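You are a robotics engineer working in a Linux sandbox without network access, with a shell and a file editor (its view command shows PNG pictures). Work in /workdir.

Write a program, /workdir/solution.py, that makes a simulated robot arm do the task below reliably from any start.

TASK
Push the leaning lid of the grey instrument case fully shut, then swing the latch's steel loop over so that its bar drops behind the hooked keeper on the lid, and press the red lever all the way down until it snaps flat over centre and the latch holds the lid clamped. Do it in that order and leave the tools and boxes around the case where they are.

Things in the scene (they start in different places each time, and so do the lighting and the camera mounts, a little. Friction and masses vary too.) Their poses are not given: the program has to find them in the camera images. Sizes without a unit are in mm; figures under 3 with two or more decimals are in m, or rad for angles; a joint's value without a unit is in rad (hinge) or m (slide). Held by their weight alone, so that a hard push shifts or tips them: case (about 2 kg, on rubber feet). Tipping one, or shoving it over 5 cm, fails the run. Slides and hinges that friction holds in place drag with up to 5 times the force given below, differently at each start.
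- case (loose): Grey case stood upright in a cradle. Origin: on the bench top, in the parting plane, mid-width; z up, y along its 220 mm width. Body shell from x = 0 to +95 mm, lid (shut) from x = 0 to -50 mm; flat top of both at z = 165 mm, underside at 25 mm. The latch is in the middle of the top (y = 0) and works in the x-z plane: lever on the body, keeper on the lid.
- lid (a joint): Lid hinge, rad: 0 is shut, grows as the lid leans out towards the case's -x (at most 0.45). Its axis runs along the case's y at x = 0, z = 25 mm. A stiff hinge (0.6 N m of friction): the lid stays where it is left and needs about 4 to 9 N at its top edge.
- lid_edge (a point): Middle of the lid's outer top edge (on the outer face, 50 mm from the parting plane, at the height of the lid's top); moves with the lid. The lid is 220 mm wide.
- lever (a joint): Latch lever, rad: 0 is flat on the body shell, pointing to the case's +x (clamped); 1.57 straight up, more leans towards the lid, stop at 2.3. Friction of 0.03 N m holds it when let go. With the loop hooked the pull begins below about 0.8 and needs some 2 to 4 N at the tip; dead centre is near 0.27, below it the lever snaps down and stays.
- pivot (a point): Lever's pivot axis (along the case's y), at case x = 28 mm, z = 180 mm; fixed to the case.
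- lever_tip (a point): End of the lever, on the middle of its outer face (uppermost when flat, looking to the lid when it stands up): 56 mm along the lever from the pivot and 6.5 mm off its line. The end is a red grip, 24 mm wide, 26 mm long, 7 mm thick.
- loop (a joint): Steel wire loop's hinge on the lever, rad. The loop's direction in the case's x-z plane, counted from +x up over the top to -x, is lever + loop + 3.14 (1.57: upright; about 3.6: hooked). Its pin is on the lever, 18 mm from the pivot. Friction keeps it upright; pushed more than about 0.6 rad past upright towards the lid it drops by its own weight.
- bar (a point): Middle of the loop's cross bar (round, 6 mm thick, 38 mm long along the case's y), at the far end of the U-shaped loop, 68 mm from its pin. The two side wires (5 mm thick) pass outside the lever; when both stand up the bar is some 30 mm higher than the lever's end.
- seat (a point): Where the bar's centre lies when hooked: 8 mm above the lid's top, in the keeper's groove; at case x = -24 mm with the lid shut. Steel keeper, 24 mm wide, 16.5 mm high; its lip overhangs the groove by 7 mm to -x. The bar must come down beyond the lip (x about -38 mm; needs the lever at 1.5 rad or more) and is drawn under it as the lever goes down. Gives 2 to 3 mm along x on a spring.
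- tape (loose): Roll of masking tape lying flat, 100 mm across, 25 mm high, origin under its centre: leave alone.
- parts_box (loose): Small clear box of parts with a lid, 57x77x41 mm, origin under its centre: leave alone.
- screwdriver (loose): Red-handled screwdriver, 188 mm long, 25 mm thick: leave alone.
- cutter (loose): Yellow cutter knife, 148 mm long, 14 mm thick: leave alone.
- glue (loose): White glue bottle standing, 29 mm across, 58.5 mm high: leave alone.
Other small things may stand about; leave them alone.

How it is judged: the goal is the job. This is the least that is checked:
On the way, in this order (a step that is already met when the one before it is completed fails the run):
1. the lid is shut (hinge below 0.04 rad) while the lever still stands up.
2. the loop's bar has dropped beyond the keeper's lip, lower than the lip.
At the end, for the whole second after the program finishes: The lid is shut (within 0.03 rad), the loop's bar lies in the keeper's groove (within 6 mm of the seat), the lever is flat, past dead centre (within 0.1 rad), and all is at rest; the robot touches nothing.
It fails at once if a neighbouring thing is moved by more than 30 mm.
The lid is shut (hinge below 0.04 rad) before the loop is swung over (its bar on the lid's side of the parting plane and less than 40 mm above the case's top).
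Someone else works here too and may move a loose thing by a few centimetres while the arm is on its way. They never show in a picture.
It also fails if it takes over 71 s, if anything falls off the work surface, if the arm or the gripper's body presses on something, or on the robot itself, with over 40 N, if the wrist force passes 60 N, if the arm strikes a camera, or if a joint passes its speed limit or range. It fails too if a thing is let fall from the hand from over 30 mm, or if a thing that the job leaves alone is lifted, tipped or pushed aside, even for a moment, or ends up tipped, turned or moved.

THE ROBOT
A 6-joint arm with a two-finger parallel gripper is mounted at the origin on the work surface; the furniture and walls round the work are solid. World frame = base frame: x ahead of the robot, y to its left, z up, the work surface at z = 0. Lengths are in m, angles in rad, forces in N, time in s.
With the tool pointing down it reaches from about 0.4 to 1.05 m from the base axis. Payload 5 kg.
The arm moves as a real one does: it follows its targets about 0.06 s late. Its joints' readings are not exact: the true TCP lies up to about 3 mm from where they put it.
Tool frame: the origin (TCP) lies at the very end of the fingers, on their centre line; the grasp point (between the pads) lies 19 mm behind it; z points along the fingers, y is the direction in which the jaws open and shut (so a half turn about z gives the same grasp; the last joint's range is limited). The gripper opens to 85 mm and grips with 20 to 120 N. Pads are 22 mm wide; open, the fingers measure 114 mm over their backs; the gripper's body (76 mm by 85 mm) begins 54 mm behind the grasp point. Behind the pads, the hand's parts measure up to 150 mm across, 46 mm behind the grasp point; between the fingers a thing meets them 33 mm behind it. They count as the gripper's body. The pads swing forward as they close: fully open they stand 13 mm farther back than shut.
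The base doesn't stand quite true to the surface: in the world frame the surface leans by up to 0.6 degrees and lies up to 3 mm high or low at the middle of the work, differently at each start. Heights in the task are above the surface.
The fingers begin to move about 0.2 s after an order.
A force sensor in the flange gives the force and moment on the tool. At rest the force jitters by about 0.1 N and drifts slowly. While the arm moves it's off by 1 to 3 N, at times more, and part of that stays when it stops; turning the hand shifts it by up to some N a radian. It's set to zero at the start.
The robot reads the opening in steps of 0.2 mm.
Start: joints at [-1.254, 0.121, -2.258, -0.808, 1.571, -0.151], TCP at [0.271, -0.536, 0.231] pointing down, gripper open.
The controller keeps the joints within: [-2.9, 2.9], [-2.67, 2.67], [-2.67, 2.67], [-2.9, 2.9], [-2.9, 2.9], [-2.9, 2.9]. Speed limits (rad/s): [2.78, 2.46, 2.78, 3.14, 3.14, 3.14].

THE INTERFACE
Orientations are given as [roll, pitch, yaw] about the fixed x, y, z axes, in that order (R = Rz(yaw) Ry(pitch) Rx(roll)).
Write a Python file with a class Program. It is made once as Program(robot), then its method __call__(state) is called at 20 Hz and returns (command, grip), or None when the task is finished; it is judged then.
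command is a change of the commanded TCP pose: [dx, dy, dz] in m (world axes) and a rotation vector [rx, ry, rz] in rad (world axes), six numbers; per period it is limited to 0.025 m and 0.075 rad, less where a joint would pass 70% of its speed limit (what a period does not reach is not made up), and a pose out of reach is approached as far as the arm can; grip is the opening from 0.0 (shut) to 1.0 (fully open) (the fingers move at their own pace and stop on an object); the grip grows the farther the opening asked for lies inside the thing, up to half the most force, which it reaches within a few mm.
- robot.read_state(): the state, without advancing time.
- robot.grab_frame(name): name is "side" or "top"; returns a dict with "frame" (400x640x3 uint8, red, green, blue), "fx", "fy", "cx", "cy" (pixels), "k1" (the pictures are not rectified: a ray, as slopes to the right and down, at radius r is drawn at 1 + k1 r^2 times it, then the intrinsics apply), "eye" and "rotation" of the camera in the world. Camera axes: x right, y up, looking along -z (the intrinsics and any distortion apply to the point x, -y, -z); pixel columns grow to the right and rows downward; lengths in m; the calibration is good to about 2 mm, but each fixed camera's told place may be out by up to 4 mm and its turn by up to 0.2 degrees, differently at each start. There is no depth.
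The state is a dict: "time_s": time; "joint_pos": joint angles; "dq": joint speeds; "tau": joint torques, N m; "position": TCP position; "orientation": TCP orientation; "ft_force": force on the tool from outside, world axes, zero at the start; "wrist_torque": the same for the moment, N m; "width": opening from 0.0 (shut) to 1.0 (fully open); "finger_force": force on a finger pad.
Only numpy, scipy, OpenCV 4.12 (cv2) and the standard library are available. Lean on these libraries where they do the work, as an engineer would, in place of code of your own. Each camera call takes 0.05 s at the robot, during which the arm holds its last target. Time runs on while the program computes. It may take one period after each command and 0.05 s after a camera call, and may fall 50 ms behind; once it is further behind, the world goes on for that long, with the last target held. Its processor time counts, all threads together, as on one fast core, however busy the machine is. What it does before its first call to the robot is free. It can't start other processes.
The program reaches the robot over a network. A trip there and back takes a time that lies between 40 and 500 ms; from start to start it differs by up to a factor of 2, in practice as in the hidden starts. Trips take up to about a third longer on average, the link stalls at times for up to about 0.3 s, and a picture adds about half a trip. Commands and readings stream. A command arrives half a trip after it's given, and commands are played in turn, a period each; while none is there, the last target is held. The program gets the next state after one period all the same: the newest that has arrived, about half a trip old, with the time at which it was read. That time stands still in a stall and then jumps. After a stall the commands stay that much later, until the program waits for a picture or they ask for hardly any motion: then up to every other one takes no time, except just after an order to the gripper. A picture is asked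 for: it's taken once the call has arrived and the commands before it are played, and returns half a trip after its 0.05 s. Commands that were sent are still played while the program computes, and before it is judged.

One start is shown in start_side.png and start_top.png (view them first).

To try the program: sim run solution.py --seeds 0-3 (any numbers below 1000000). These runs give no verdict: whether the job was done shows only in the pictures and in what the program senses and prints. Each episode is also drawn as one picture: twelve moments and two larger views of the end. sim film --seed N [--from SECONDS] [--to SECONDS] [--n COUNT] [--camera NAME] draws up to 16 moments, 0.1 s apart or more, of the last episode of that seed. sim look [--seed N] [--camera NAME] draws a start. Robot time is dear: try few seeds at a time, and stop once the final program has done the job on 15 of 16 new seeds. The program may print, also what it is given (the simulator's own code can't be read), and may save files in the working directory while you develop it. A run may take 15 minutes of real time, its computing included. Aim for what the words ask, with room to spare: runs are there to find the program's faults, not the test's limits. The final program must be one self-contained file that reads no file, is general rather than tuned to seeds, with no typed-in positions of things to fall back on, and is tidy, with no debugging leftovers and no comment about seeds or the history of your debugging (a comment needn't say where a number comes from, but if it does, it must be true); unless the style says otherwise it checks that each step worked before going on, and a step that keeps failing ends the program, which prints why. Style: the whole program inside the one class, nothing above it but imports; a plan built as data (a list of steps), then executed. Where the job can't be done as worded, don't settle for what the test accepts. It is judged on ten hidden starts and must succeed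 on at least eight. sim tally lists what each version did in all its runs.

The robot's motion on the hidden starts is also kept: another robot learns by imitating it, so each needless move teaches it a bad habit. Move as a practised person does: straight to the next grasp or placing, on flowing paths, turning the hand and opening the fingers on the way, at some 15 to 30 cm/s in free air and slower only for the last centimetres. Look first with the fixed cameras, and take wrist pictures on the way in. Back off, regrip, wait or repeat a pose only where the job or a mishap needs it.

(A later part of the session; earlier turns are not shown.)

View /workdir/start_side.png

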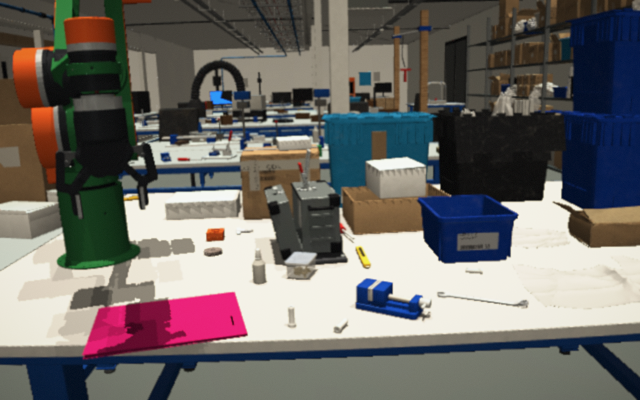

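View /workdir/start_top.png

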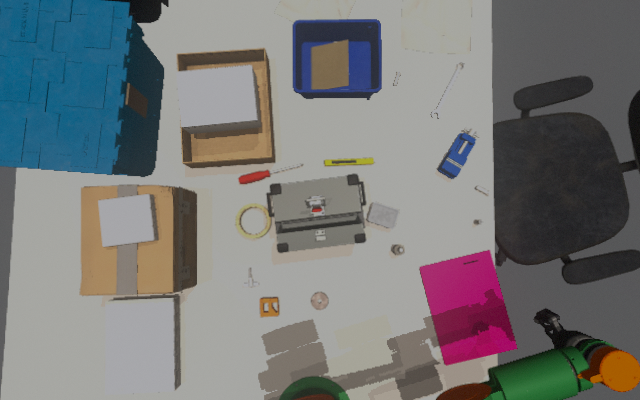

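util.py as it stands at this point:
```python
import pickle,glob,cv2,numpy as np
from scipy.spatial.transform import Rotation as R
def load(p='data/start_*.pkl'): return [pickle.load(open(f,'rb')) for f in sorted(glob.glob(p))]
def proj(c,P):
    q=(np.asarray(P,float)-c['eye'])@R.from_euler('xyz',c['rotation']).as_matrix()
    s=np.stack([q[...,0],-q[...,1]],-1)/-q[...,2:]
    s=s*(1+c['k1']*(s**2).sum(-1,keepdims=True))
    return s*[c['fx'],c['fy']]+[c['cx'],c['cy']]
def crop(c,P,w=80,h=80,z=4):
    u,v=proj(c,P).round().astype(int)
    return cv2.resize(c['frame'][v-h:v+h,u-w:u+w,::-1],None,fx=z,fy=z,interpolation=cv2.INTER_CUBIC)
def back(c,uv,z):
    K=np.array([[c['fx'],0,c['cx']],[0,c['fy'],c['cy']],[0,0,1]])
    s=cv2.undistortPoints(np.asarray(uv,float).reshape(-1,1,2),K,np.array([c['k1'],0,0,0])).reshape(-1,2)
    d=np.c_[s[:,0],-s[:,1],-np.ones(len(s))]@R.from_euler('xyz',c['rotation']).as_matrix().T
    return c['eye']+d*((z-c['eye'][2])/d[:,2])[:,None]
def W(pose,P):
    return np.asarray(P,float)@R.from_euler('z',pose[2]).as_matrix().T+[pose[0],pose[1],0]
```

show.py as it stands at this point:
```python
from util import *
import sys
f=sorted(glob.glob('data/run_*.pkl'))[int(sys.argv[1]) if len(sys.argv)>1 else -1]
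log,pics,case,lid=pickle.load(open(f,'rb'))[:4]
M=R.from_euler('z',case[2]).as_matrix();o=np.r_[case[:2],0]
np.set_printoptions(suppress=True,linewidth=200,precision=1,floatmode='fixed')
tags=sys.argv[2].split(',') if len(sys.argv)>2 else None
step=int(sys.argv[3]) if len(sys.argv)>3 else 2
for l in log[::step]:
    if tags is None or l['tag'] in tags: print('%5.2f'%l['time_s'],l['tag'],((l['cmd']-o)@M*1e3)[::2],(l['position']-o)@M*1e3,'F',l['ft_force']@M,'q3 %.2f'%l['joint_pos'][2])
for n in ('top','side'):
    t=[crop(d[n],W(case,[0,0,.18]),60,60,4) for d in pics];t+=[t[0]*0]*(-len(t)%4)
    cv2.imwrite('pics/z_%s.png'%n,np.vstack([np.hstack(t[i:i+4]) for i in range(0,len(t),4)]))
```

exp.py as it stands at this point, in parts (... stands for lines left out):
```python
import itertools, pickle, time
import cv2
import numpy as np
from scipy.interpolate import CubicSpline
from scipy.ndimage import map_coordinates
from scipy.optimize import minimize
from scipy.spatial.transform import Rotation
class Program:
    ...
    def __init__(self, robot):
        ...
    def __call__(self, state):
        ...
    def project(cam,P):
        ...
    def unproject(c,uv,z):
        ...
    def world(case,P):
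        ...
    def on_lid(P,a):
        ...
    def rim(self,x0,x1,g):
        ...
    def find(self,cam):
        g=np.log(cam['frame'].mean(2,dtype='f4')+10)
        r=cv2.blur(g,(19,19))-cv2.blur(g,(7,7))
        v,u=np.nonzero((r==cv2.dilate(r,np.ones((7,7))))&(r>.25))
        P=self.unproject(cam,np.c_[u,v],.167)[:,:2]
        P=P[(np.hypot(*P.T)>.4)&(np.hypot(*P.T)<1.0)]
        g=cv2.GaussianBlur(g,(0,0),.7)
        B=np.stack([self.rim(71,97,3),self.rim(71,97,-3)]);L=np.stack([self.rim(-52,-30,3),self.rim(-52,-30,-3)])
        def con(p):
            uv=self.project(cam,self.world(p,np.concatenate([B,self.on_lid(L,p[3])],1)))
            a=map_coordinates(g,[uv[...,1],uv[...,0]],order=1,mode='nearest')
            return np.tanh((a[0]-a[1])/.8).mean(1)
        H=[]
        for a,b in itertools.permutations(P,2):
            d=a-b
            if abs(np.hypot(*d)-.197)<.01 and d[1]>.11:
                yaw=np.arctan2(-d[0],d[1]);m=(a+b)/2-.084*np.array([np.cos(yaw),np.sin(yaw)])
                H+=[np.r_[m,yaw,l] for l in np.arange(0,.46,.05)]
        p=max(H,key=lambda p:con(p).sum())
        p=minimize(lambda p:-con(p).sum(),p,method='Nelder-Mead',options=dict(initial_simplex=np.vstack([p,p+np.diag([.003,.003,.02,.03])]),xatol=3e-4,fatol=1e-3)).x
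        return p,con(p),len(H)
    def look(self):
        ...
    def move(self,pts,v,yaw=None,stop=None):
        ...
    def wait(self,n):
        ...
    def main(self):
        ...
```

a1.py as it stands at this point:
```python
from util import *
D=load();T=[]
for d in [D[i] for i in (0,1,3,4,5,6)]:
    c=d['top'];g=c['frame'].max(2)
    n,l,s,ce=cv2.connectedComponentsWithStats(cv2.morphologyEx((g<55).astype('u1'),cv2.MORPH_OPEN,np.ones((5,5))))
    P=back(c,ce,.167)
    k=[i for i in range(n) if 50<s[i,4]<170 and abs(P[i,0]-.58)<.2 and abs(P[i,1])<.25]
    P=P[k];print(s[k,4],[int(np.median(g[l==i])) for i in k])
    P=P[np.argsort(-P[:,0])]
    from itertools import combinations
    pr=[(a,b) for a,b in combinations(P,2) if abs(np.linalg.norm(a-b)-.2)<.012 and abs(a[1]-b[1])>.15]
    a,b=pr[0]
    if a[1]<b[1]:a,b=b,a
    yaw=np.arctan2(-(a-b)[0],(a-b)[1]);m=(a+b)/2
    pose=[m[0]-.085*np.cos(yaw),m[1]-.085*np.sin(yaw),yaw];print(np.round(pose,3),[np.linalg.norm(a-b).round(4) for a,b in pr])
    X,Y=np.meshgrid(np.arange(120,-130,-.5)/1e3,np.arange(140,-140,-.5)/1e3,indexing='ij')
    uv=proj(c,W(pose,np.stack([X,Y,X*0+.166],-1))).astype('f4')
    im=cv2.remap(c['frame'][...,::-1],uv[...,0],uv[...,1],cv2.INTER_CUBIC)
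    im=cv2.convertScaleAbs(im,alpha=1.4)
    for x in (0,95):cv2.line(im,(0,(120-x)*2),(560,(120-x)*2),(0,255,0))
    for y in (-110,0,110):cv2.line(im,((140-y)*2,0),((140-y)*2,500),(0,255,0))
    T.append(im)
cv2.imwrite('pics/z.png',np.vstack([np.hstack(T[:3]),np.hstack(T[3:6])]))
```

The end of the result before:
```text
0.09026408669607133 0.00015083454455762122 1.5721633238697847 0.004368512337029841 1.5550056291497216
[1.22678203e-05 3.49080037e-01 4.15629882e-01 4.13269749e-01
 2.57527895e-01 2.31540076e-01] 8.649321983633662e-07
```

```bash
cd /workdir; cat > solution.py <<'E'
import itertools

import cv2
import numpy as np
from scipy.interpolate import CubicSpline
from scipy.ndimage import map_coordinates, uniform_filter1d
from scipy.optimize import minimize
from scipy.spatial.transform import Rotation


class Program:
    DT = 0.05
    ACCEL = 0.7
    HINGE = np.array([0.0, 25.0])
    LID_EDGE = np.array([-50.0, 165.0])
    PIVOT = np.array([28.0, 180.0])
    HALF_PAD = 11.0

    def __init__(self, robot):
        cv2.setNumThreads(1)
        self.robot = robot
        self.bias = 0.0
        self.commands = self.execute()

    def __call__(self, state):
        self.state = state
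        command = next(self.commands, None)
        return None if command is None else (command, 0.0)

    def execute(self):
        self.target = np.r_[self.state["position"], self.state["orientation"][2], 0.0]
        self.see_case()
        yield from self.approach()
        self.see_case()
        yield from self.push_lid()
        self.see_case()
        self.robot.grab_frame("side")
        yield from self.swing_loop()
        self.robot.grab_frame("side")
        yield from self.press_lever()
        yield from self.withdraw()
        self.see_case()
        self.robot.grab_frame("side")

    def approach(self):
        edge = self.lid_edge(self.lid)
        end = self.lid_push_pose(self.lid + 0.12)
        end[2] = max(edge[1] + 30, 178) * 1e-3
        share = np.linspace(0, 1, 6)[1:, None]
        way = self.target + share * (end - self.target)
        ends = np.array([self.target, end])
        radius = np.interp(share[:, 0], [0, 1], np.hypot(ends[:, 0], ends[:, 1]))
        way[:, :2] *= (radius / np.hypot(way[:, 0], way[:, 1]))[:, None]
        way[:, 2] = self.target[2] + share[:, 0] ** 4 * (end[2] - self.target[2])
        yield from self.follow(way, 0.3)

    def lid_push_pose(self, angle):
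        edge = self.lid_edge(angle)
        tilt = self.reach_tilt(self.pose(*(edge - (self.HALF_PAD, 13))))
        return self.pose(*(edge - self.turn((self.HALF_PAD, 13), -tilt)), tilt)

    def push_lid(self):
        angle, end, lift, touched = self.lid + 0.12, -0.07, 0.0, False
        yield from self.follow([self.lid_push_pose(angle)], 0.15)
        self.tare()
        speed = 0.0
        while angle > end:
            speed = min(speed + 0.06, 0.25, 0.05 + 4 * (angle - end))
            angle -= speed * self.DT
            fx, _, fz = self.force()
            if not touched and fx < -3:
                touched = True
                at = self.to_case(self.state["position"])[0]
                self.bias = at - self.to_case(self.lid_push_pose(self.lid)[:3])[0]
                end = -(self.bias + 1.5) / 140
                print('bias', self.bias)
            if touched:
                lift += np.clip(0.6 * fz, -5, 8) * self.DT
            if np.hypot(fx, fz) > 35:
                break
            yield self.step_to(self.lid_push_pose(angle) + (0, 0, lift * 1e-3, 0, 0))
        for _ in range(2):
            yield np.zeros(6)

    def swing_loop(self):
        way = [(-68, 175, .12), (-62, 225, .25), (-30, 275, .25), (20, 288, .25), (52, 277, .15), (57, 262, .1), (42, 256, .1),
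               (10, 254, .1), (-18, 244, .1), (-33, 230, .1), (-35, 216, .1)]
        yield from self.follow([self.pose(x + self.bias, z) for x, z, _ in way], [w[2] for w in way])

    def lever_pose(self, angle):
        x, z = self.PIVOT + self.turn((47, 6.5), angle)
        return self.pose(x - self.HALF_PAD + self.bias, z)

    def press_lever(self):
        self.tare()
        way = [self.pose(-10 + self.bias, 217), self.pose(12 + self.bias, 222)] + [self.lever_pose(a) for a in (1.15, .9, .65, .4, .17)]
        yield from self.follow(way, 0.06, 25)
        while self.force()[2] < 7 and self.target[2] > 0.176:
            lead = self.state["position"][2] - self.target[2]
            yield self.step_to(self.target - (0, 0, 0.0005 * (lead < 0.003), 0, 0))

    def withdraw(self):
        x = self.to_case(self.target[:3])[0]
        yield from self.follow([self.pose(x - 3, 205), self.pose(25, 235), self.pose(-90, 255)], 0.25)

    def reach_tilt(self, pose):
        for tilt in np.arange(0, 0.6, 0.002):
            wrist = pose[:3] + 0.2315 * np.array([np.sin(tilt) * np.cos(pose[3]), np.sin(tilt) * np.sin(pose[3]), np.cos(tilt)])
            r = np.hypot(*wrist[:2])
            azimuth = np.arctan2(wrist[1], wrist[0]) - np.arcsin(0.09 / r)
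            pitch = np.arctan(np.tan(tilt) * np.cos(pose[3] - azimuth))
            if np.hypot(np.sqrt(r * r - 0.09 ** 2) - 0.2575 * np.cos(pitch), wrist[2] + 0.2575 * np.sin(pitch) - 0.349) > 0.212:
                break
        return tilt

    def tare(self):
        self.zero = self.robot.read_state()["ft_force"].copy()

    def force(self):
        return Rotation.from_euler("z", -self.case[2]).apply(self.state["ft_force"] - self.zero)

    def step_to(self, target):
        old, new = (Rotation.from_euler("yz", [p[4], p[3]]) for p in (self.target, target))
        command = np.r_[target[:3] - self.target[:3], (new * old.inv()).as_rotvec()]
        self.target = target
        return command

    def follow(self, way, speed, limit=None):
        way = np.vstack([self.target, way])
        knots = np.r_[0, np.cumsum(np.linalg.norm(np.diff(way * (1, 1, 1, .1, .1), axis=0), axis=1))]
        curve = CubicSpline(knots, way, bc_type="natural")
        s, ds = np.linspace(0, knots[-1], 200, retstep=True)
        bend = np.linalg.norm(curve(s, 2)[:, :3], axis=1) + 1e-6
        v2 = np.minimum(np.interp(s, knots[1:], np.broadcast_to(speed, len(way) - 1)) ** 2, self.ACCEL / bend)
        v2[[0, -1]] = 0
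        v = np.sqrt((v2 + 2 * self.ACCEL * np.abs(s[:, None] - s)).min(axis=1))
        t = np.r_[0, np.cumsum(2 * ds / (v[1:] + v[:-1]))]
        along = uniform_filter1d(np.interp(np.arange(-1, t[-1] / self.DT + 3) * self.DT, t, s), 5, mode="nearest")
        for target in curve(along):
            if limit and np.linalg.norm(self.force()) > limit:
                return
            yield self.step_to(target)

    @staticmethod
    def turn(point, angle):
        c, s = np.cos(angle), np.sin(angle)
        return np.asarray(point) @ np.array([[c, s], [-s, c]])

    def lid_edge(self, angle):
        return self.HINGE + self.turn(self.LID_EDGE - self.HINGE, angle)

    def to_world(self, points, case):
        points = np.asarray(points) * 1e-3
        return np.concatenate([self.turn(points[..., :2], case[2]) + case[:2], points[..., 2:]], axis=-1)

    def to_case(self, point):
        return np.r_[self.turn(point[:2] - self.case[:2], -self.case[2]), point[2]] * 1e3

    def pose(self, x, z, tilt=0.0):
        return np.r_[self.to_world((x, 0, z), self.case), self.case[2], tilt]

    @staticmethod
    def project(camera, points):
        local = (points - camera["eye"]) @ Rotation.from_euler("xyz", camera["rotation"]).as_matrix()
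        slope = local[..., :2] * (1, -1) / -local[..., 2:]
        slope *= 1 + camera["k1"] * (slope ** 2).sum(axis=-1, keepdims=True)
        return slope * (camera["fx"], camera["fy"]) + (camera["cx"], camera["cy"])

    @staticmethod
    def unproject(camera, pixels, height):
        matrix = np.array([[camera["fx"], 0, camera["cx"]], [0, camera["fy"], camera["cy"]], [0, 0, 1]])
        slope = cv2.undistortPoints(pixels.astype(float)[:, None], matrix, np.array([camera["k1"], 0, 0, 0]))[:, 0]
        rays = Rotation.from_euler("xyz", camera["rotation"]).apply(np.c_[slope * (1, -1), -np.ones(len(slope))])
        return camera["eye"] + rays * (height - camera["eye"][2]) / rays[:, 2:]

    @staticmethod
    def cap_probes(x0, x1):
        y0, y1 = 85, 112
        xs, ys = (a + np.linspace(0.2, 0.8, 5) * (b - a) for a, b in ((x0, x1), (y0, y1)))
        rims = np.array([[(x, y, 167) for x in xs for y in (y0 - g, y1 + g)] +
                         [(x, y, 167) for x in (x0 - g, x1 + g) for y in ys] for g in (3, -3)])
        return np.stack([rims, rims * (1, -1, 1)], axis=1)

    def see_case(self):
        camera = self.robot.grab_frame("top")
        shade = np.log(cv2.cvtColor(camera["frame"], cv2.COLOR_RGB2GRAY).astype(np.float32) + 10)
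        dark = cv2.blur(shade, (19, 19)) - cv2.blur(shade, (7, 7))
        rows, cols = np.nonzero((dark == cv2.dilate(dark, np.ones((7, 7)))) & (dark > 0.25))
        spots = self.unproject(camera, np.c_[cols, rows], 0.167)[:, :2]
        shade = cv2.GaussianBlur(shade, (0, 0), 0.7)
        body, lid = self.cap_probes(71, 97), self.cap_probes(-52, -30)

        def contrast(fits):
            points = []
            for fit in np.atleast_2d(fits):
                leaning = lid.copy()
                leaning[..., ::2] = self.HINGE + self.turn(lid[..., ::2] - self.HINGE, fit[3])
                points.append(self.to_world(np.concatenate([body, leaning], axis=1), fit))
            pixels = self.project(camera, np.array(points))
            seen = map_coordinates(shade, [pixels[..., 1], pixels[..., 0]], order=1, mode="nearest")
            return np.tanh((seen[:, 0] - seen[:, 1]) / 0.8).mean(axis=-1)

        span = spots[:, None] - spots
        fits = []
        for i, j in np.argwhere((np.abs(np.linalg.norm(span, axis=-1) - 0.197) < 0.01) & (span[..., 1] > 0.11)):
            yaw = np.arctan2(-span[i, j, 0], span[i, j, 1])
            fits.append(np.r_[(spots[i] + spots[j]) / 2 - self.turn((0.084, 0), yaw), yaw, 0])
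        fits = np.array(fits)
        fits = fits[np.argsort(-contrast(fits)[:, :2].sum(axis=1))[:6]]
        fits = np.array([np.r_[fit[:3], angle] for fit, angle in itertools.product(fits, np.arange(0, 0.46, 0.03))])
        fit = fits[contrast(fits).sum(axis=1).argmax()]
        simplex = np.vstack([fit, fit + np.diag([0.003, 0.003, 0.02, 0.03])])
        fit = minimize(lambda f: -contrast(f).sum(), fit, method="Nelder-Mead",
                       options=dict(initial_simplex=simplex, xatol=3e-4, fatol=1e-3)).x
        self.case, self.lid = fit[:3], fit[3]
        print(fit.round(4), contrast(fit).round(2))
E
cat > wrap.txt <<'E'

import pickle, time, sys
Base = Program
class Spy:
    def __init__(s, r, o): s.r, s.o = r, o
    def read_state(s): return s.r.read_state()
    def grab_frame(s, n):
        c = s.r.grab_frame(n); s.o.pics.append(dict(c, name=n, tag=s.o.tag, state=s.r.read_state(), i=len(s.o.log))); return c
class Program(Base):
    def __init__(s, robot):
        s.log, s.pics, s.tag = [], [], 'start'
        for n in ('approach','push_lid','swing_loop','press_loop','press_lever','withdraw'):
            if hasattr(s, n):
                def w(*a, f=getattr(s, n), n=n, **k):
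                    s.tag = n
                    return (yield from f(*a, **k))
                setattr(s, n, w)
        super().__init__(Spy(robot, s))
    def __call__(s, st):
        c = super().__call__(st)
        s.log.append(dict(st, cmd=s.target[:3].copy(), tilt=s.target[4], tag=s.tag, case=np.array(getattr(s,'case',None)), lid=getattr(s,'lid',0), zero=getattr(s,'zero',np.zeros(3)), bias=getattr(s,'bias',0)))
        if c is None:
            f = 'data/r2_%d.pkl' % time.time_ns(); print(f)
            pickle.dump((s.log, s.pics), open(f, 'wb'))
        return c
E
cat > dev.sh <<'E'
cat solution.py wrap.txt > dev.py; sim run dev.py --seeds $1
E
cat > show.py <<'E'
from util import *
import sys
f=glob.glob('data/r2_*%s.pkl'%sys.argv[1])[0]
log,pics=pickle.load(open(f,'rb'))
np.set_printoptions(suppress=True,linewidth=200,precision=1,floatmode='fixed')
tags=sys.argv[2].split(',')
step=int(sys.argv[3]) if len(sys.argv)>3 else 2
for l in log[::step]:
    case=l['case'];M=R.from_euler('z',case[2]).as_matrix();o=np.r_[case[:2],0]
    if l['tag'] in tags: print('%5.2f'%l['time_s'],((l['cmd']-o)@M*1e3)[::2],((l['position']-o)@M*1e3)[::2],'F',(l['ft_force']-l['zero'])@M,'%.2f %.2f'%(l['tilt'],l['joint_pos'][2]))
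E
cat > sheet.py <<'E'
from util import *
import sys
rows=[]
for f in sorted(glob.glob('data/r2_*.pkl'))[-int(sys.argv[1]):]:
    log,pics=pickle.load(open(f,'rb'));case=log[-1]['case']
    t=[crop(p,W(case,[0,0,.195]),*((56,56,2.5) if p['name']=='top' else (35,35,4))) for p in pics[1:]][:7];t+=[t[0]*0]*(7-len(t))
    cv2.putText(t[0],f[-9:-4],(5,20),0,.7,(0,0,255),2)
    rows.append(np.hstack(t))
cv2.imwrite('pics/z.png',np.vstack(rows))
E
bash dev.sh 0-3; python3 sheet.py 4
```

View /workdir/pics/z.png

```text
seed 0: ran (14.55 s)
  peaks (forces smoothed over 0.04 s; joint_speed as a share of its limit): {'wrist_N': 30.29, 'joint_speed': 0.28}
  printed:
    [ 0.607  -0.1083  0.3812  0.1306] [[0.78 0.83 0.84 0.82]]
    [ 0.607  -0.1083  0.3811  0.1304] [[0.78 0.83 0.84 0.82]]
    bias -4.947854114513632
    [ 0.6097 -0.1071  0.3806  0.0169] [[0.8  0.83 0.78 0.8 ]]
    [ 0.6069 -0.108   0.3809 -0.0172] [[0.78 0.82 0.78 0.81]]
    data/r2_1799213951500347618.pkl
seed 1: ran (16.1 s)
  peaks (forces smoothed over 0.04 s; joint_speed as a share of its limit): {'wrist_N': 31.82, 'joint_speed': 0.31}
  printed:
    [0.5714 0.0548 0.4028 0.3159] [[0.86 0.86 0.84 0.87]]
    [0.5715 0.0548 0.4026 0.3154] [[0.86 0.85 0.83 0.87]]
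    bias -2.4122085455838373
    [0.5762 0.0569 0.4023 0.0291] [[0.85 0.86 0.82 0.87]]
    [ 0.5743  0.056   0.4021 -0.0171] [[0.86 0.85 0.8  0.84]]
    data/r2_1799213953159974925.pkl
seed 2: ran (14.85 s)
  peaks (forces smoothed over 0.04 s; joint_speed as a share of its limit): {'wrist_N': 27.59, 'joint_speed': 0.33}
  printed:
    [ 0.5571 -0.0729 -0.3671  0.1861] [[0.82 0.81 0.84 0.85]]
    [ 0.5571 -0.0728 -0.3673  0.186 ] [[0.82 0.81 0.84 0.86]]
    bias -5.471089814708293
    [ 0.5607 -0.0741 -0.3678  0.0173] [[0.83 0.82 0.82 0.87]]
    [ 0.5571 -0.0729 -0.3664 -0.0178] [[0.82 0.81 0.81 0.86]]
    data/r2_1799213953268950153.pkl
seed 3: ran (15.34 s)
  peaks (forces smoothed over 0.04 s; joint_speed as a share of its limit): {'wrist_N': 32.92, 'joint_speed': 0.34}
  printed:
    [ 0.539  -0.0883  0.075   0.2976] [[0.67 0.76 0.83 0.84]]
    [ 0.539  -0.0883  0.0749  0.2974] [[0.68 0.75 0.83 0.84]]
    bias -1.2280654666852655
    [ 0.5432 -0.088   0.077   0.0122] [[0.67 0.77 0.75 0.78]]
    [ 0.5412 -0.0881  0.0764 -0.0224] [[0.66 0.75 0.76 0.8 ]]
    data/r2_1799213952365403767.pkl
seed 0 drawn, picture: /workdir/pics/film_13_0.png
seed 1 drawn, picture: /workdir/pics/film_13_1.png
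seed 2 drawn, picture: /workdir/pics/film_13_2.png
seed 3 drawn, picture: /workdir/pics/film_13_3.png
4 run
```

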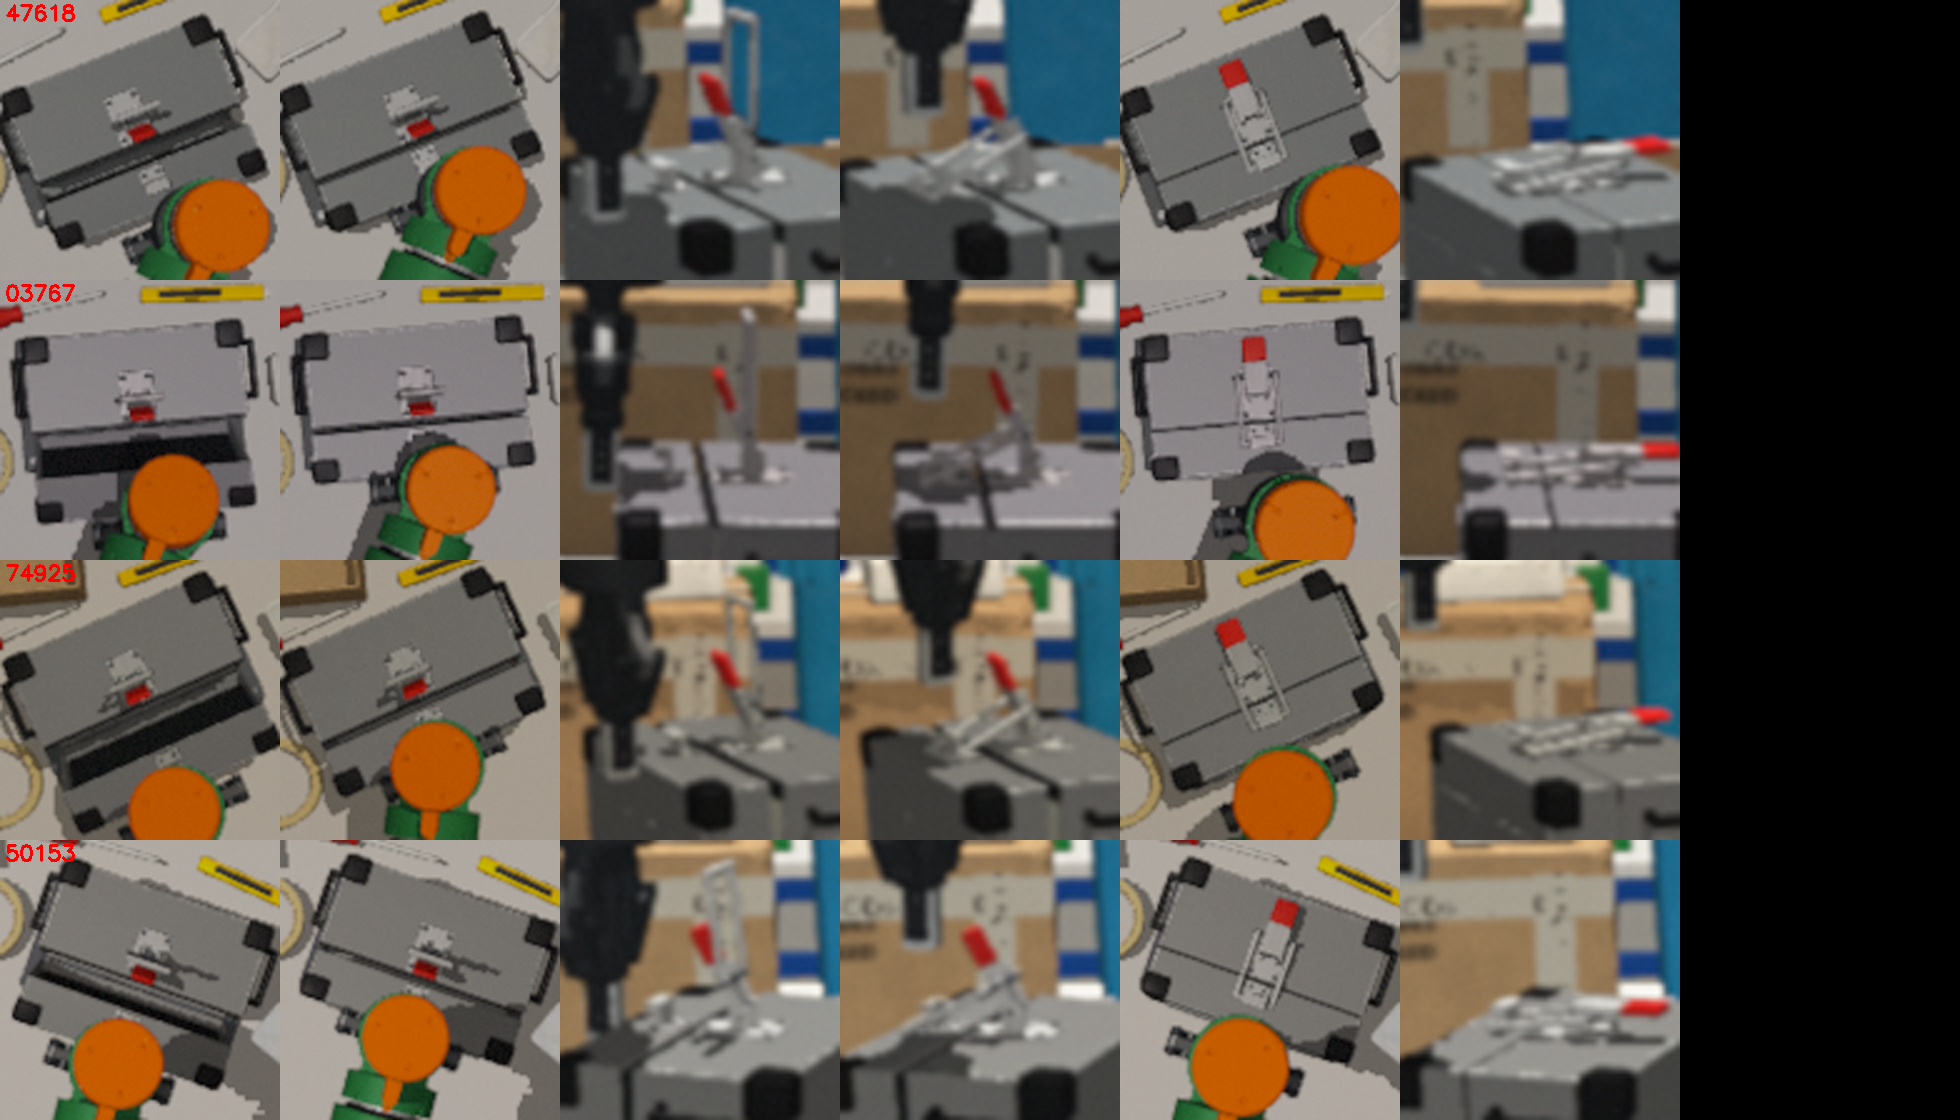

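```bash
cd /workdir; for i in 47618 03767 74925 50153; do echo $i; python3 show.py $i push_lid 2; done; python3 show.py 47618 swing_loop,press_lever 2;python3 show.py 03767 press_lever 2
```

```text
47618
 2.75 [-94.1 186.4] [-94.2 188.1] F [-10.3  -1.8  -0.3] 0.00 -2.44
 2.85 [-94.1 182.0] [-94.2 188.1] F [-10.2  -2.0  -0.4] 0.00 -2.44
 2.95 [-94.1 172.2] [-94.1 188.3] F [-9.8 -1.8 -0.1] 0.00 -2.45
 3.05 [-94.1 158.6] [-93.3 186.8] F [-9.6 -2.0  0.6] 0.00 -2.45
 3.15 [-94.1 145.9] [-92.9 179.0] F [-9.7 -1.8  0.3] 0.00 -2.45
 3.25 [-94.1 138.2] [-93.3 164.0] F [-9.7 -2.0  1.0] 0.00 -2.46
 3.35 [-94.1 135.5] [-94.7 146.7] F [-10.6  -2.5   0.2] 0.00 -2.46
 3.45 [-94.1 135.2] [-96.2 133.8] F [-10.3  -1.3  -0.1] 0.00 -2.47
 3.55 [-93.0 136.0] [-96.2 130.4] F [-0.3 -0.5  0.2] 0.00 -2.47
 3.65 [-90.4 137.7] [-95.0 134.3] F [-0.7 -0.4 -0.1] 0.00 -2.47
 3.75 [-87.2 139.6] [-93.3 138.8] F [-0.4 -0.4 -0.1] 0.00 -2.47
 3.85 [-84.0 141.5] [-90.8 140.6] F [-0.8 -0.9  0.7] 0.00 -2.46
 3.95 [-80.8 143.3] [-87.1 141.8] F [-0.7 -0.3  0.3] 0.00 -2.45
 4.05 [-77.5 145.0] [-83.7 142.8] F [-9.8 -1.2  0.3] 0.00 -2.44
 4.15 [-74.1 147.4] [-81.5 143.6] F [-17.2   0.8  13.2] 0.00 -2.44
 4.25 [-70.7 149.6] [-78.4 145.2] F [-15.2   0.3  11.0] 0.00 -2.43
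 4.35 [-67.9 151.0] [-75.2 147.0] F [-9.4 -4.5 -2.8] 0.00 -2.42
 4.45 [-66.0 151.6] [-71.8 149.4] F [-8.5 -4.2 -2.3] 0.00 -2.41
 4.55 [-64.8 152.0] [-68.5 151.5] F [-8.3 -0.8 -1.3] 0.00 -2.41
 4.65 [-64.4 152.1] [-66.4 152.5] F [-8.5 -1.3 -2.2] 0.00 -2.40
03767
 2.42 [-115.4  177.8] [-115.3  179.0] F [-1.5 -0.7 -0.1] 0.16 -2.58
 2.66 [-115.4  175.5] [-115.5  178.5] F [-1.8 -0.2 -0.4] 0.16 -2.58
 2.76 [-115.4  168.5] [-114.9  178.9] F [-2.0  0.1 -0.2] 0.16 -2.58
 2.86 [-115.4  156.3] [-113.6  177.6] F [-1.4 -0.2  0.6] 0.16 -2.59
 2.96 [-115.4  142.0] [-112.8  170.3] F [-1.2 -0.1  0.4] 0.16 -2.60
 3.06 [-115.4  130.2] [-113.2  156.3] F [-2.3 -0.2  0.1] 0.16 -2.61
 3.16 [-115.4  123.7] [-115.1  138.9] F [-2.2  0.4 -0.9] 0.16 -2.62
 3.26 [-115.4  121.8] [-117.6  124.1] F [-1.3 -0.1 -0.9] 0.16 -2.63
 3.36 [-115.1  121.9] [-118.8  116.9] F [0.0 0.0 0.0] 0.16 -2.63
 3.46 [-113.4  123.4] [-117.5  118.5] F [-0.4  0.6  0.3] 0.15 -2.63
 3.56 [-110.5  125.7] [-114.3  124.2] F [-0.5  0.9  1.3] 0.14 -2.63
 3.66 [-107.6  127.9] [-111.4  128.0] F [-0.3  0.3  1.0] 0.13 -2.63
 3.76 [-104.6  130.1] [-108.7  129.6] F [-0.1  0.8  1.0] 0.12 -2.63
 3.86 [-101.5  132.3] [-106.4  130.3] F [-1.0  1.0  0.5] 0.11 -2.63
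 3.95 [-98.3 134.3] [-103.9  131.3] F [-0.1  0.9  0.6] 0.10 -2.63
 4.06 [-95.1 136.2] [-101.0  133.0] F [-10.7  -0.1  -1.0] 0.09 -2.63
 4.16 [-91.9 138.0] [-97.9 135.0] F [-10.1   0.2  -1.2] 0.07 -2.63
 4.26 [-88.6 139.8] [-94.7 137.0] F [-10.2   0.1  -0.9] 0.06 -2.63
 4.36 [-85.2 141.5] [-91.7 138.6] F [-10.3  -1.8  -1.1] 0.05 -2.63
 4.46 [-81.8 143.0] [-88.5 140.2] F [-10.9  -1.1  -1.1] 0.04 -2.63
 4.56 [-78.4 144.6] [-84.6 142.3] F [-10.1   0.7  -0.7] 0.02 -2.63
 4.66 [-74.8 146.7] [-81.6 143.5] F [-18.5   2.5  13.7] 0.01 -2.63
 4.76 [-71.3 148.8] [-77.7 145.5] F [-15.7   2.9   9.7] 0.00 -2.62
 4.86 [-67.9 150.6] [-74.4 147.3] F [-10.6   0.2   2.3] 0.00 -2.62
 4.96 [-64.8 152.3] [-72.1 148.2] F [-15.8  -1.2  10.5] 0.00 -2.62
 5.06 [-62.7 153.5] [-68.1 150.2] F [-10.6   0.2   3.9] 0.00 -2.61
 5.16 [-61.4 153.9] [-64.5 152.3] F [-7.8 -0.2 -2.5] 0.00 -2.60
 5.26 [-60.5 154.1] [-62.5 153.6] F [-7.9  0.4 -1.7] 0.00 -2.60
 5.36 [-60.5 154.1] [-61.4 154.2] F [-7.9  0.1 -2.0] 0.00 -2.59
74925
 3.12 [-116.2  177.1] [-116.3  178.8] F [ 4.0  5.7 -0.0] 0.06 -2.59
 3.22 [-116.2  172.7] [-116.2  178.8] F [ 4.1  5.9 -0.1] 0.06 -2.59
 3.32 [-116.2  162.9] [-115.6  179.2] F [3.6 6.2 0.0] 0.06 -2.60
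 3.42 [-116.2  149.1] [-114.5  176.8] F [4.6 6.2 1.3] 0.06 -2.60
 3.52 [-116.1  135.0] [-113.9  168.0] F [3.4 6.5 0.9] 0.06 -2.61
 3.62 [-116.1  124.6] [-114.6  152.6] F [ 4.5  5.4 -0.6] 0.06 -2.62
 3.72 [-116.1  119.6] [-116.5  134.6] F [ 4.2  5.8 -0.3] 0.06 -2.62
 3.82 [-116.1  118.5] [-118.5  119.9] F [ 4.9  5.7 -1.3] 0.06 -2.63
 3.92 [-115.8  118.8] [-119.5  113.2] F [0.0 0.0 0.0] 0.06 -2.63
 4.02 [-114.1  120.3] [-118.1  115.5] F [-0.3  0.0 -0.3] 0.05 -2.63
 4.12 [-111.3  122.6] [-115.6  121.2] F [ 0.3 -0.7  0.5] 0.04 -2.63
 4.22 [-108.3  124.9] [-112.8  125.0] F [-0.4 -1.0  0.6] 0.03 -2.63
 4.32 [-105.3  127.2] [-110.9  125.9] F [-0.2 -0.6  0.2] 0.01 -2.63
 4.42 [-102.3  129.4] [-108.2  126.7] F [-0.5 -0.8  0.5] 0.00 -2.63
 4.52 [-99.3 131.6] [-105.5  127.7] F [-0.1 -0.8  0.4] 0.00 -2.62
 4.62 [-96.3 133.8] [-103.5  129.0] F [-11.7  -1.3   0.5] 0.00 -2.62
 4.72 [-93.2 135.9] [-101.7  129.6] F [-11.7  -1.1  -0.5] 0.00 -2.62
 4.82 [-90.1 137.9] [-98.2 131.9] F [-11.1   1.0  -0.1] 0.00 -2.61
 4.92 [-86.9 139.9] [-94.3 135.2] F [-11.4   1.3   0.1] 0.00 -2.60
 5.02 [-83.7 141.8] [-91.1 137.4] F [-11.2   0.3   0.7] 0.00 -2.60
 5.12 [-80.4 143.6] [-88.0 139.2] F [-10.5   0.1   0.6] 0.00 -2.59
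 5.22 [-77.1 145.3] [-84.8 141.0] F [-10.1   0.6   0.2] 0.00 -2.58
 5.32 [-73.8 146.9] [-81.5 142.8] F [-10.3   0.4   0.6] 0.00 -2.57
 5.42 [-70.4 148.4] [-78.2 144.6] F [-9.9  0.1 -0.3] 0.00 -2.56
 5.52 [-67.0 149.9] [-74.8 146.2] F [-9.7  0.2  0.3] 0.00 -2.55
 5.62 [-64.5 150.8] [-71.4 147.7] F [-9.9  0.9 -0.3] 0.00 -2.55
 5.72 [-63.0 151.4] [-68.0 149.2] F [-9.6  1.1 -0.9] 0.00 -2.54
 5.82 [-62.0 151.7] [-65.1 150.6] F [-9.1  1.6 -0.7] 0.00 -2.53
 5.92 [-61.6 151.8] [-63.4 151.4] F [-9.2  1.6 -0.7] 0.00 -2.53
50153
 2.85 [-101.5  182.5] [-101.1  184.0] F [-0.1  0.8  0.1] 0.05 -2.59
 2.95 [-101.5  178.1] [-100.9  184.1] F [-0.1  0.3  0.1] 0.05 -2.59
 3.05 [-101.5  168.2] [-99.9 184.2] F [-0.1  0.4  0.6] 0.05 -2.59
 3.15 [-101.5  154.6] [-98.6 180.6] F [0.7 1.2 1.5] 0.05 -2.60
 3.25 [-101.5  141.9] [-98.3 169.8] F [-0.2  0.6  1.2] 0.05 -2.61
 3.35 [-101.5  134.1] [-99.7 153.4] F [1.2 0.6 1.1] 0.05 -2.62
 3.45 [-101.5  131.3] [-102.6  136.7] F [-0.9  1.4 -0.3] 0.05 -2.62
 3.55 [-101.5  131.0] [-104.7  126.7] F [ 0.1  1.2 -0.6] 0.05 -2.63
 3.65 [-100.4  131.8] [-103.9  126.7] F [-0.2 -0.5 -0.6] 0.05 -2.63
 3.75 [-97.8 133.5] [-100.9  132.3] F [-1.0 -0.1  0.6] 0.04 -2.63
 3.85 [-94.6 135.5] [-97.9 136.9] F [-0.7  0.1  0.8] 0.03 -2.63
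 3.95 [-91.3 137.4] [-95.1 138.7] F [-0.3  0.2  0.4] 0.01 -2.63
 4.05 [-88.0 139.2] [-92.6 138.5] F [ 0.6 -0.4 -0.3] 0.00 -2.62
 4.15 [-84.7 141.9] [-90.6 138.0] F [-19.7  -0.7  13.7] 0.00 -2.62
 4.25 [-81.5 144.5] [-88.8 138.2] F [-19.2  -0.4  13.0] 0.00 -2.62
 4.35 [-78.2 146.7] [-86.4 139.6] F [-14.1  -2.4   4.9] 0.00 -2.62
 4.45 [-74.9 148.2] [-82.2 143.4] F [-9.0 -3.6 -2.8] 0.00 -2.61
 4.55 [-71.5 149.7] [-77.9 146.9] F [-9.4 -5.0 -1.0] 0.00 -2.60
 4.65 [-68.5 150.8] [-74.6 148.5] F [-8.7 -5.2 -1.9] 0.00 -2.59
 4.75 [-66.6 151.5] [-71.4 149.7] F [-8.9 -4.6 -2.5] 0.00 -2.58
 4.85 [-65.4 151.8] [-68.4 151.0] F [-8.3 -4.7 -2.4] 0.00 -2.57
 4.95 [-64.6 152.0] [-66.6 151.6] F [-8.7 -5.0 -2.4] 0.00 -2.57
 5.05 [-64.6 152.0] [-65.9 151.6] F [-8.8 -4.9 -2.5] 0.00 -2.57
 4.75 [-67.4 152.3] [-68.2 153.0] F [-8.9 -2.5 -1.6] 0.00 -2.40
 5.24 [-68.1 154.5] [-67.7 153.1] F [-8.8 -1.6 -2.3] 0.00 -2.40
 5.34 [-69.9 161.0] [-67.7 153.0] F [-8.6 -3.6 -2.1] 0.00 -2.40
 5.44 [-72.4 171.4] [-68.4 153.2] F [-7.0 -1.9 -3.7] 0.00 -2.40
 5.54 [-73.7 184.6] [-70.0 157.1] F [-6.0 -0.9 -4.6] 0.00 -2.40
 5.64 [-72.7 201.1] [-71.8 167.4] F [-0.6 -0.5 -0.1] 0.00 -2.40
 5.74 [-67.9 221.9] [-74.0 181.3] F [-0.0 -1.1  1.0] 0.00 -2.40
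 5.84 [-58.9 245.1] [-74.1 197.8] F [-0.0 -1.6 -0.4] 0.00 -2.39
 5.94 [-45.9 265.0] [-70.3 218.3] F [ 0.0 -1.1 -0.0] 0.00 -2.37
 6.04 [-29.1 278.6] [-61.3 243.5] F [-0.5 -1.3  0.8] 0.00 -2.33
 6.14 [ -7.7 285.9] [-47.3 268.8] F [-1.1 -0.2  1.8] 0.00 -2.28
 6.24 [ 15.3 288.0] [-29.9 286.6] F [-1.9 -0.2  1.4] 0.00 -2.23
 6.34 [ 34.1 285.7] [ -9.0 294.5] F [-1.4 -0.8  1.6] 0.00 -2.17
 6.44 [ 46.2 278.0] [ 14.2 294.6] F [-0.8 -0.2  0.5] 0.00 -2.12
 6.54 [ 52.2 267.5] [ 34.7 289.5] F [-0.8 -0.9  1.3] 0.00 -2.08
 6.64 [ 50.6 260.1] [ 47.8 280.8] F [ 0.4 -1.0  1.7] 0.00 -2.06
 6.74 [ 41.8 256.7] [ 53.8 269.4] F [-0.0 -0.5  1.3] 0.00 -2.05
 6.84 [ 30.6 255.4] [ 52.5 259.1] F [ 1.1 -0.9  0.7] 0.00 -2.06
 6.94 [ 20.4 255.0] [ 43.0 253.5] F [ 0.5 -0.5  0.5] 0.00 -2.09
 7.04 [ 10.9 254.6] [ 30.2 254.3] F [-0.1 -0.8  0.8] 0.00 -2.12
 7.14 [  1.6 253.4] [ 19.7 258.4] F [ 0.1 -0.1  1.8] 0.00 -2.14
 7.24 [ -7.9 250.8] [ 11.3 260.0] F [ 1.1 -0.5  0.3] 0.00 -2.16
 7.34 [-17.3 246.9] [  2.5 257.2] F [ 0.8 -1.5  1.2] 0.00 -2.18
 7.44 [-26.6 241.8] [ -7.3 252.1] F [ 0.1 -0.1  0.4] 0.00 -2.21
 7.54 [-34.5 235.3] [-17.1 247.2] F [0.9 0.2 0.7] 0.00 -2.23
 7.64 [-38.9 227.1] [-26.3 242.5] F [ 0.2 -0.6  0.8] 0.00 -2.26
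 7.74 [-39.8 220.0] [-34.4 237.0] F [-0.1 -0.1  1.0] 0.00 -2.28
 7.84 [-39.9 216.6] [-39.3 230.2] F [-0.1 -0.7  1.8] 0.00 -2.30
 7.94 [-39.9 216.0] [-40.5 221.5] F [-0.5 -0.2  1.4] 0.00 -2.30
 8.24 [-39.1 216.0] [-40.1 215.1] F [-0.5 -0.3  0.1] 0.00 -2.31
 8.34 [-35.9 216.0] [-39.6 217.8] F [-0.8 -0.3  0.7] 0.00 -2.31
 8.44 [-30.5 216.1] [-39.2 218.1] F [-1.1 -0.3 -0.2] 0.00 -2.31
 8.54 [-24.5 216.2] [-37.1 217.5] F [-0.7 -0.1 -0.4] 0.00 -2.30
 8.64 [-18.5 216.6] [-31.4 217.3] F [-1.5 -0.8 -0.4] 0.00 -2.29
 8.74 [-12.6 217.3] [-24.4 216.9] F [-0.2 -0.5 -0.1] 0.00 -2.27
 8.84 [ -6.7 218.3] [-18.4 216.4] F [-0.8 -0.1 -0.5] 0.00 -2.26
 8.94 [ -0.9 219.7] [-12.9 216.8] F [-6.6 -0.6  3.1] 0.00 -2.25
 9.04 [  4.9 221.3] [ -7.1 218.5] F [-5.5  0.1  3.1] 0.00 -2.23
 9.14 [ 10.8 223.3] [ -1.2 220.3] F [-3.5  1.1  1.1] 0.00 -2.22
 9.24 [ 16.8 225.0] [  4.6 221.8] F [-3.4 -0.2 -2.5] 0.00 -2.21
 9.34 [ 22.6 225.8] [ 10.4 223.4] F [-3.6 -0.1 -2.8] 0.00 -2.19
 9.44 [ 28.4 224.8] [ 16.2 225.2] F [-7.0  0.4 -2.3] 0.00 -2.18
 9.54 [ 33.9 222.2] [ 22.3 226.8] F [-6.0 -0.2 -2.7] 0.00 -2.16
 9.64 [ 39.0 219.0] [ 28.3 226.7] F [-5.5 -1.3 -0.7] 0.00 -2.15
 9.74 [ 43.8 215.3] [ 33.9 224.3] F [-4.2  0.3  3.4] 0.00 -2.14
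 9.84 [ 48.0 211.0] [ 39.4 220.7] F [-2.2  0.1  7.9] 0.00 -2.13
 9.94 [ 51.6 206.2] [ 44.1 216.4] F [-1.6  0.2  7.9] 0.00 -2.12
10.04 [ 54.5 201.0] [ 48.5 212.3] F [-1.2  1.3  7.2] 0.00 -2.11
10.14 [ 56.3 196.8] [ 52.3 207.7] F [1.1 0.9 6.2] 0.00 -2.11
10.24 [ 57.2 194.6] [ 55.2 202.4] F [0.7 0.3 4.9] 0.00 -2.10
10.34 [ 57.3 194.4] [ 56.7 196.7] F [ 0.5 -0.9  2.1] 0.00 -2.10
10.44 [ 57.3 193.4] [ 56.9 193.1] F [0.5 0.2 1.0] 0.00 -2.10
10.54 [ 57.3 192.4] [ 57.1 193.1] F [ 0.0 -0.1 -0.1] 0.00 -2.10
10.64 [ 57.3 191.4] [ 57.7 194.5] F [-0.5 -0.8 -0.1] 0.00 -2.10
10.74 [ 57.3 191.4] [ 58.2 195.1] F [-0.3 -0.5  0.1] 0.00 -2.10
10.84 [ 57.3 190.9] [ 58.4 194.4] F [-0.3 -0.3  0.0] 0.00 -2.10
10.94 [ 57.3 189.9] [ 57.9 192.7] F [ 0.3 -0.7  0.6] 0.00 -2.10
11.04 [ 57.3 188.9] [ 57.7 192.0] F [ 0.3 -0.1  0.7] 0.00 -2.10
11.14 [ 57.3 187.9] [ 57.7 191.2] F [-0.5 -0.3  0.8] 0.00 -2.10
11.24 [ 57.3 186.9] [ 57.5 189.7] F [-0.1 -0.3 -0.1] 0.00 -2.10
11.34 [ 57.3 185.9] [ 57.3 188.3] F [-0.3  0.0 -0.2] 0.00 -2.10
11.44 [ 57.3 184.9] [ 57.2 187.2] F [-0.4 -0.4 -0.3] 0.00 -2.10
 8.54 [-36.0 216.0] [-37.1 213.5] F [ 0.2 -0.9 -0.3] 0.00 -2.48
 8.78 [-34.1 216.0] [-36.0 216.6] F [-0.5 -0.1  0.1] 0.00 -2.48
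 8.88 [-29.7 216.0] [-35.6 218.0] F [-0.6 -0.7 -0.3] 0.00 -2.48
 8.98 [-23.7 216.1] [-33.6 217.8] F [ 0.2 -0.9 -0.3] 0.00 -2.48
 9.08 [-17.8 216.4] [-28.0 217.7] F [-0.4  0.4 -0.2] 0.00 -2.46
 9.18 [-11.8 216.9] [-21.1 216.9] F [-0.3 -0.7 -0.2] 0.00 -2.45
 9.28 [ -5.9 217.8] [-14.9 216.3] F [-0.7 -0.6  0.0] 0.00 -2.43
 9.38 [ -0.1 219.0] [ -9.6 216.5] F [-4.6 -0.8  1.7] 0.00 -2.42
 9.48 [  5.7 220.5] [ -3.8 218.2] F [-3.9 -0.8  2.8] 0.00 -2.40
 9.58 [ 11.6 222.3] [  2.2 220.2] F [-2.6  0.2 -0.5] 0.00 -2.39
 9.68 [ 17.5 224.2] [  8.0 221.8] F [-2.6 -0.5 -1.1] 0.00 -2.37
 9.78 [ 23.4 225.5] [ 13.3 223.3] F [-2.9 -0.2 -1.0] 0.00 -2.36
 9.88 [ 29.3 225.5] [ 19.6 225.2] F [-4.7 -0.8 -1.3] 0.00 -2.34
 9.98 [ 34.9 223.7] [ 25.8 226.8] F [-4.7 -0.9 -1.5] 0.00 -2.32
10.08 [ 40.2 220.6] [ 31.7 226.6] F [-4.4 -0.4 -1.0] 0.00 -2.31
10.18 [ 45.2 217.2] [ 36.9 224.4] F [-2.7 -0.5  4.5] 0.00 -2.30
10.28 [ 49.7 213.2] [ 42.5 220.0] F [-2.4 -1.7  5.5] 0.00 -2.29
10.38 [ 53.6 208.7] [ 47.0 215.5] F [-2.2 -0.4  5.8] 0.00 -2.28
10.48 [ 56.9 203.6] [ 51.4 211.6] F [-1.9 -0.2  6.5] 0.00 -2.27
10.58 [ 59.3 198.6] [ 55.4 207.2] F [0.2 0.2 5.7] 0.00 -2.27
10.68 [ 60.6 195.4] [ 58.4 202.0] F [ 0.2 -0.8  3.7] 0.00 -2.26
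10.78 [ 61.0 194.4] [ 59.9 196.3] F [ 0.1 -0.4  2.2] 0.00 -2.26
10.88 [ 61.0 193.9] [ 60.1 192.6] F [ 0.2 -0.7  1.1] 0.00 -2.26
10.98 [ 61.0 192.9] [ 60.3 192.6] F [-0.1 -0.5  0.3] 0.00 -2.26
11.08 [ 61.0 191.9] [ 61.1 194.3] F [ 0.2 -0.1 -0.3] 0.00 -2.26
11.18 [ 61.0 191.4] [ 61.8 194.9] F [ 0.1 -0.0  0.2] 0.00 -2.26
11.28 [ 61.0 190.9] [ 62.1 194.2] F [-0.3 -0.6 -0.4] 0.00 -2.26
11.38 [ 61.0 189.9] [ 61.8 192.7] F [-0.4 -0.2  0.1] 0.00 -2.26
11.48 [ 61.0 188.9] [ 61.8 192.0] F [-0.7 -0.4  0.5] 0.00 -2.26
11.58 [ 61.0 187.9] [ 61.6 190.7] F [-0.6 -0.2  0.8] 0.00 -2.26
11.68 [ 61.0 186.9] [ 61.2 189.1] F [-0.3 -0.4 -0.1] 0.00 -2.26
11.78 [ 61.0 185.9] [ 61.0 187.9] F [-0.8 -0.8  0.1] 0.00 -2.26
11.88 [ 61.0 184.9] [ 61.1 186.9] F [ 0.1 -0.4  0.4] 0.00 -2.26
11.98 [ 61.0 183.9] [ 61.1 186.0] F [ 0.4 -0.1  0.0] 0.00 -2.26
12.08 [ 61.0 182.9] [ 61.1 185.0] F [-0.2 -0.4  0.3] 0.00 -2.26
12.18 [ 61.0 181.9] [ 61.1 184.0] F [-0.4 -0.5  0.5] 0.00 -2.26
12.28 [ 61.0 180.9] [ 61.0 183.0] F [ 0.0 -0.6  0.5] 0.00 -2.27
```

```bash
cd /workdir; cat > a2.py <<'E'
from util import *
from scipy.ndimage import map_coordinates
from scipy import signal
from scipy.optimize import least_squares
import solution
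np.set_printoptions(suppress=True,linewidth=200,precision=3)
for f in sorted(glob.glob('data/r2_*.pkl')):
    log,pics=pickle.load(open(f,'rb'));case=log[-1]['case']
    c=[p for p in pics if p['name']=='top'][-1];g=c['frame'].mean(2)
    x=np.arange(-10,10,.25);y=np.r_[np.arange(-90,-40),np.arange(40,90)]
    X,Y=np.meshgrid(x,y);uv=proj(c,W(case,np.stack([X,Y,X*0+165],-1)/1e3))
    pr=map_coordinates(g,[uv[...,1],uv[...,0]],order=1).mean(0);w=np.clip(np.median(pr)-pr-3,0,None)
    print('line',(w@x)/w.sum(),'lid',log[-1]['lid'])
    S=[l for l in log if l['tag']=='swing_loop'][2:]
    t=np.array([l['time_s'] for l in S]);tc=t[0]+.05*np.arange(len(S));U=np.array([l['cmd'] for l in S]);P=np.array([l['position'] for l in S])
    print(' jit',np.abs(t-tc).max())
    for ax in (0,2):
        tt=np.arange(tc[0],tc[-1],.005)
        def r(p):
            u=np.interp(tt-p[2],tc,U[:,ax]-U[0,ax])
            y=signal.lsim(([p[3]*p[0]**2,p[0]**2],[1,2*p[1]*p[0],p[0]**2]),u,tt-tt[0])[1]
            return (np.interp(t,tt,y)+U[0,ax]-P[:,ax])[6:]*1e3
        o=least_squares(r,[11,.3,.15,.03]);print(' ',ax,o.x,o.fun.std())
E
python3 a2.py
```

```text
line 0.5983601681196613 lid -0.01721371333124836
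 jit 8.881784197001252e-16
  0 [18.431  0.597  0.076 -0.063] 0.6529391696332573
  2 [11.456  0.264  0.213  0.059] 1.2783884617042427
line 0.8557855106622345 lid -0.022412757387638746
 jit 0.008399999999999963
  0 [20.155  0.368  0.155  0.031] 0.8622156960671526
  2 [11.211  0.191  0.164  0.039] 1.467118248611969
line 1.2387530398435627 lid -0.017115367657165204
 jit 8.881784197001252e-16
  0 [17.444  0.809  0.005 -0.091] 0.8788221676644719
  2 [11.412  0.212  0.195  0.047] 1.4944640530917477
line 0.767964798082181 lid -0.017756091506774672
 jit 1.7763568394002505e-15
  0 [16.061  0.804 -0.029 -0.093] 0.8625203535311348
  2 [11.426  0.201  0.164  0.039] 1.6444333597138843
```

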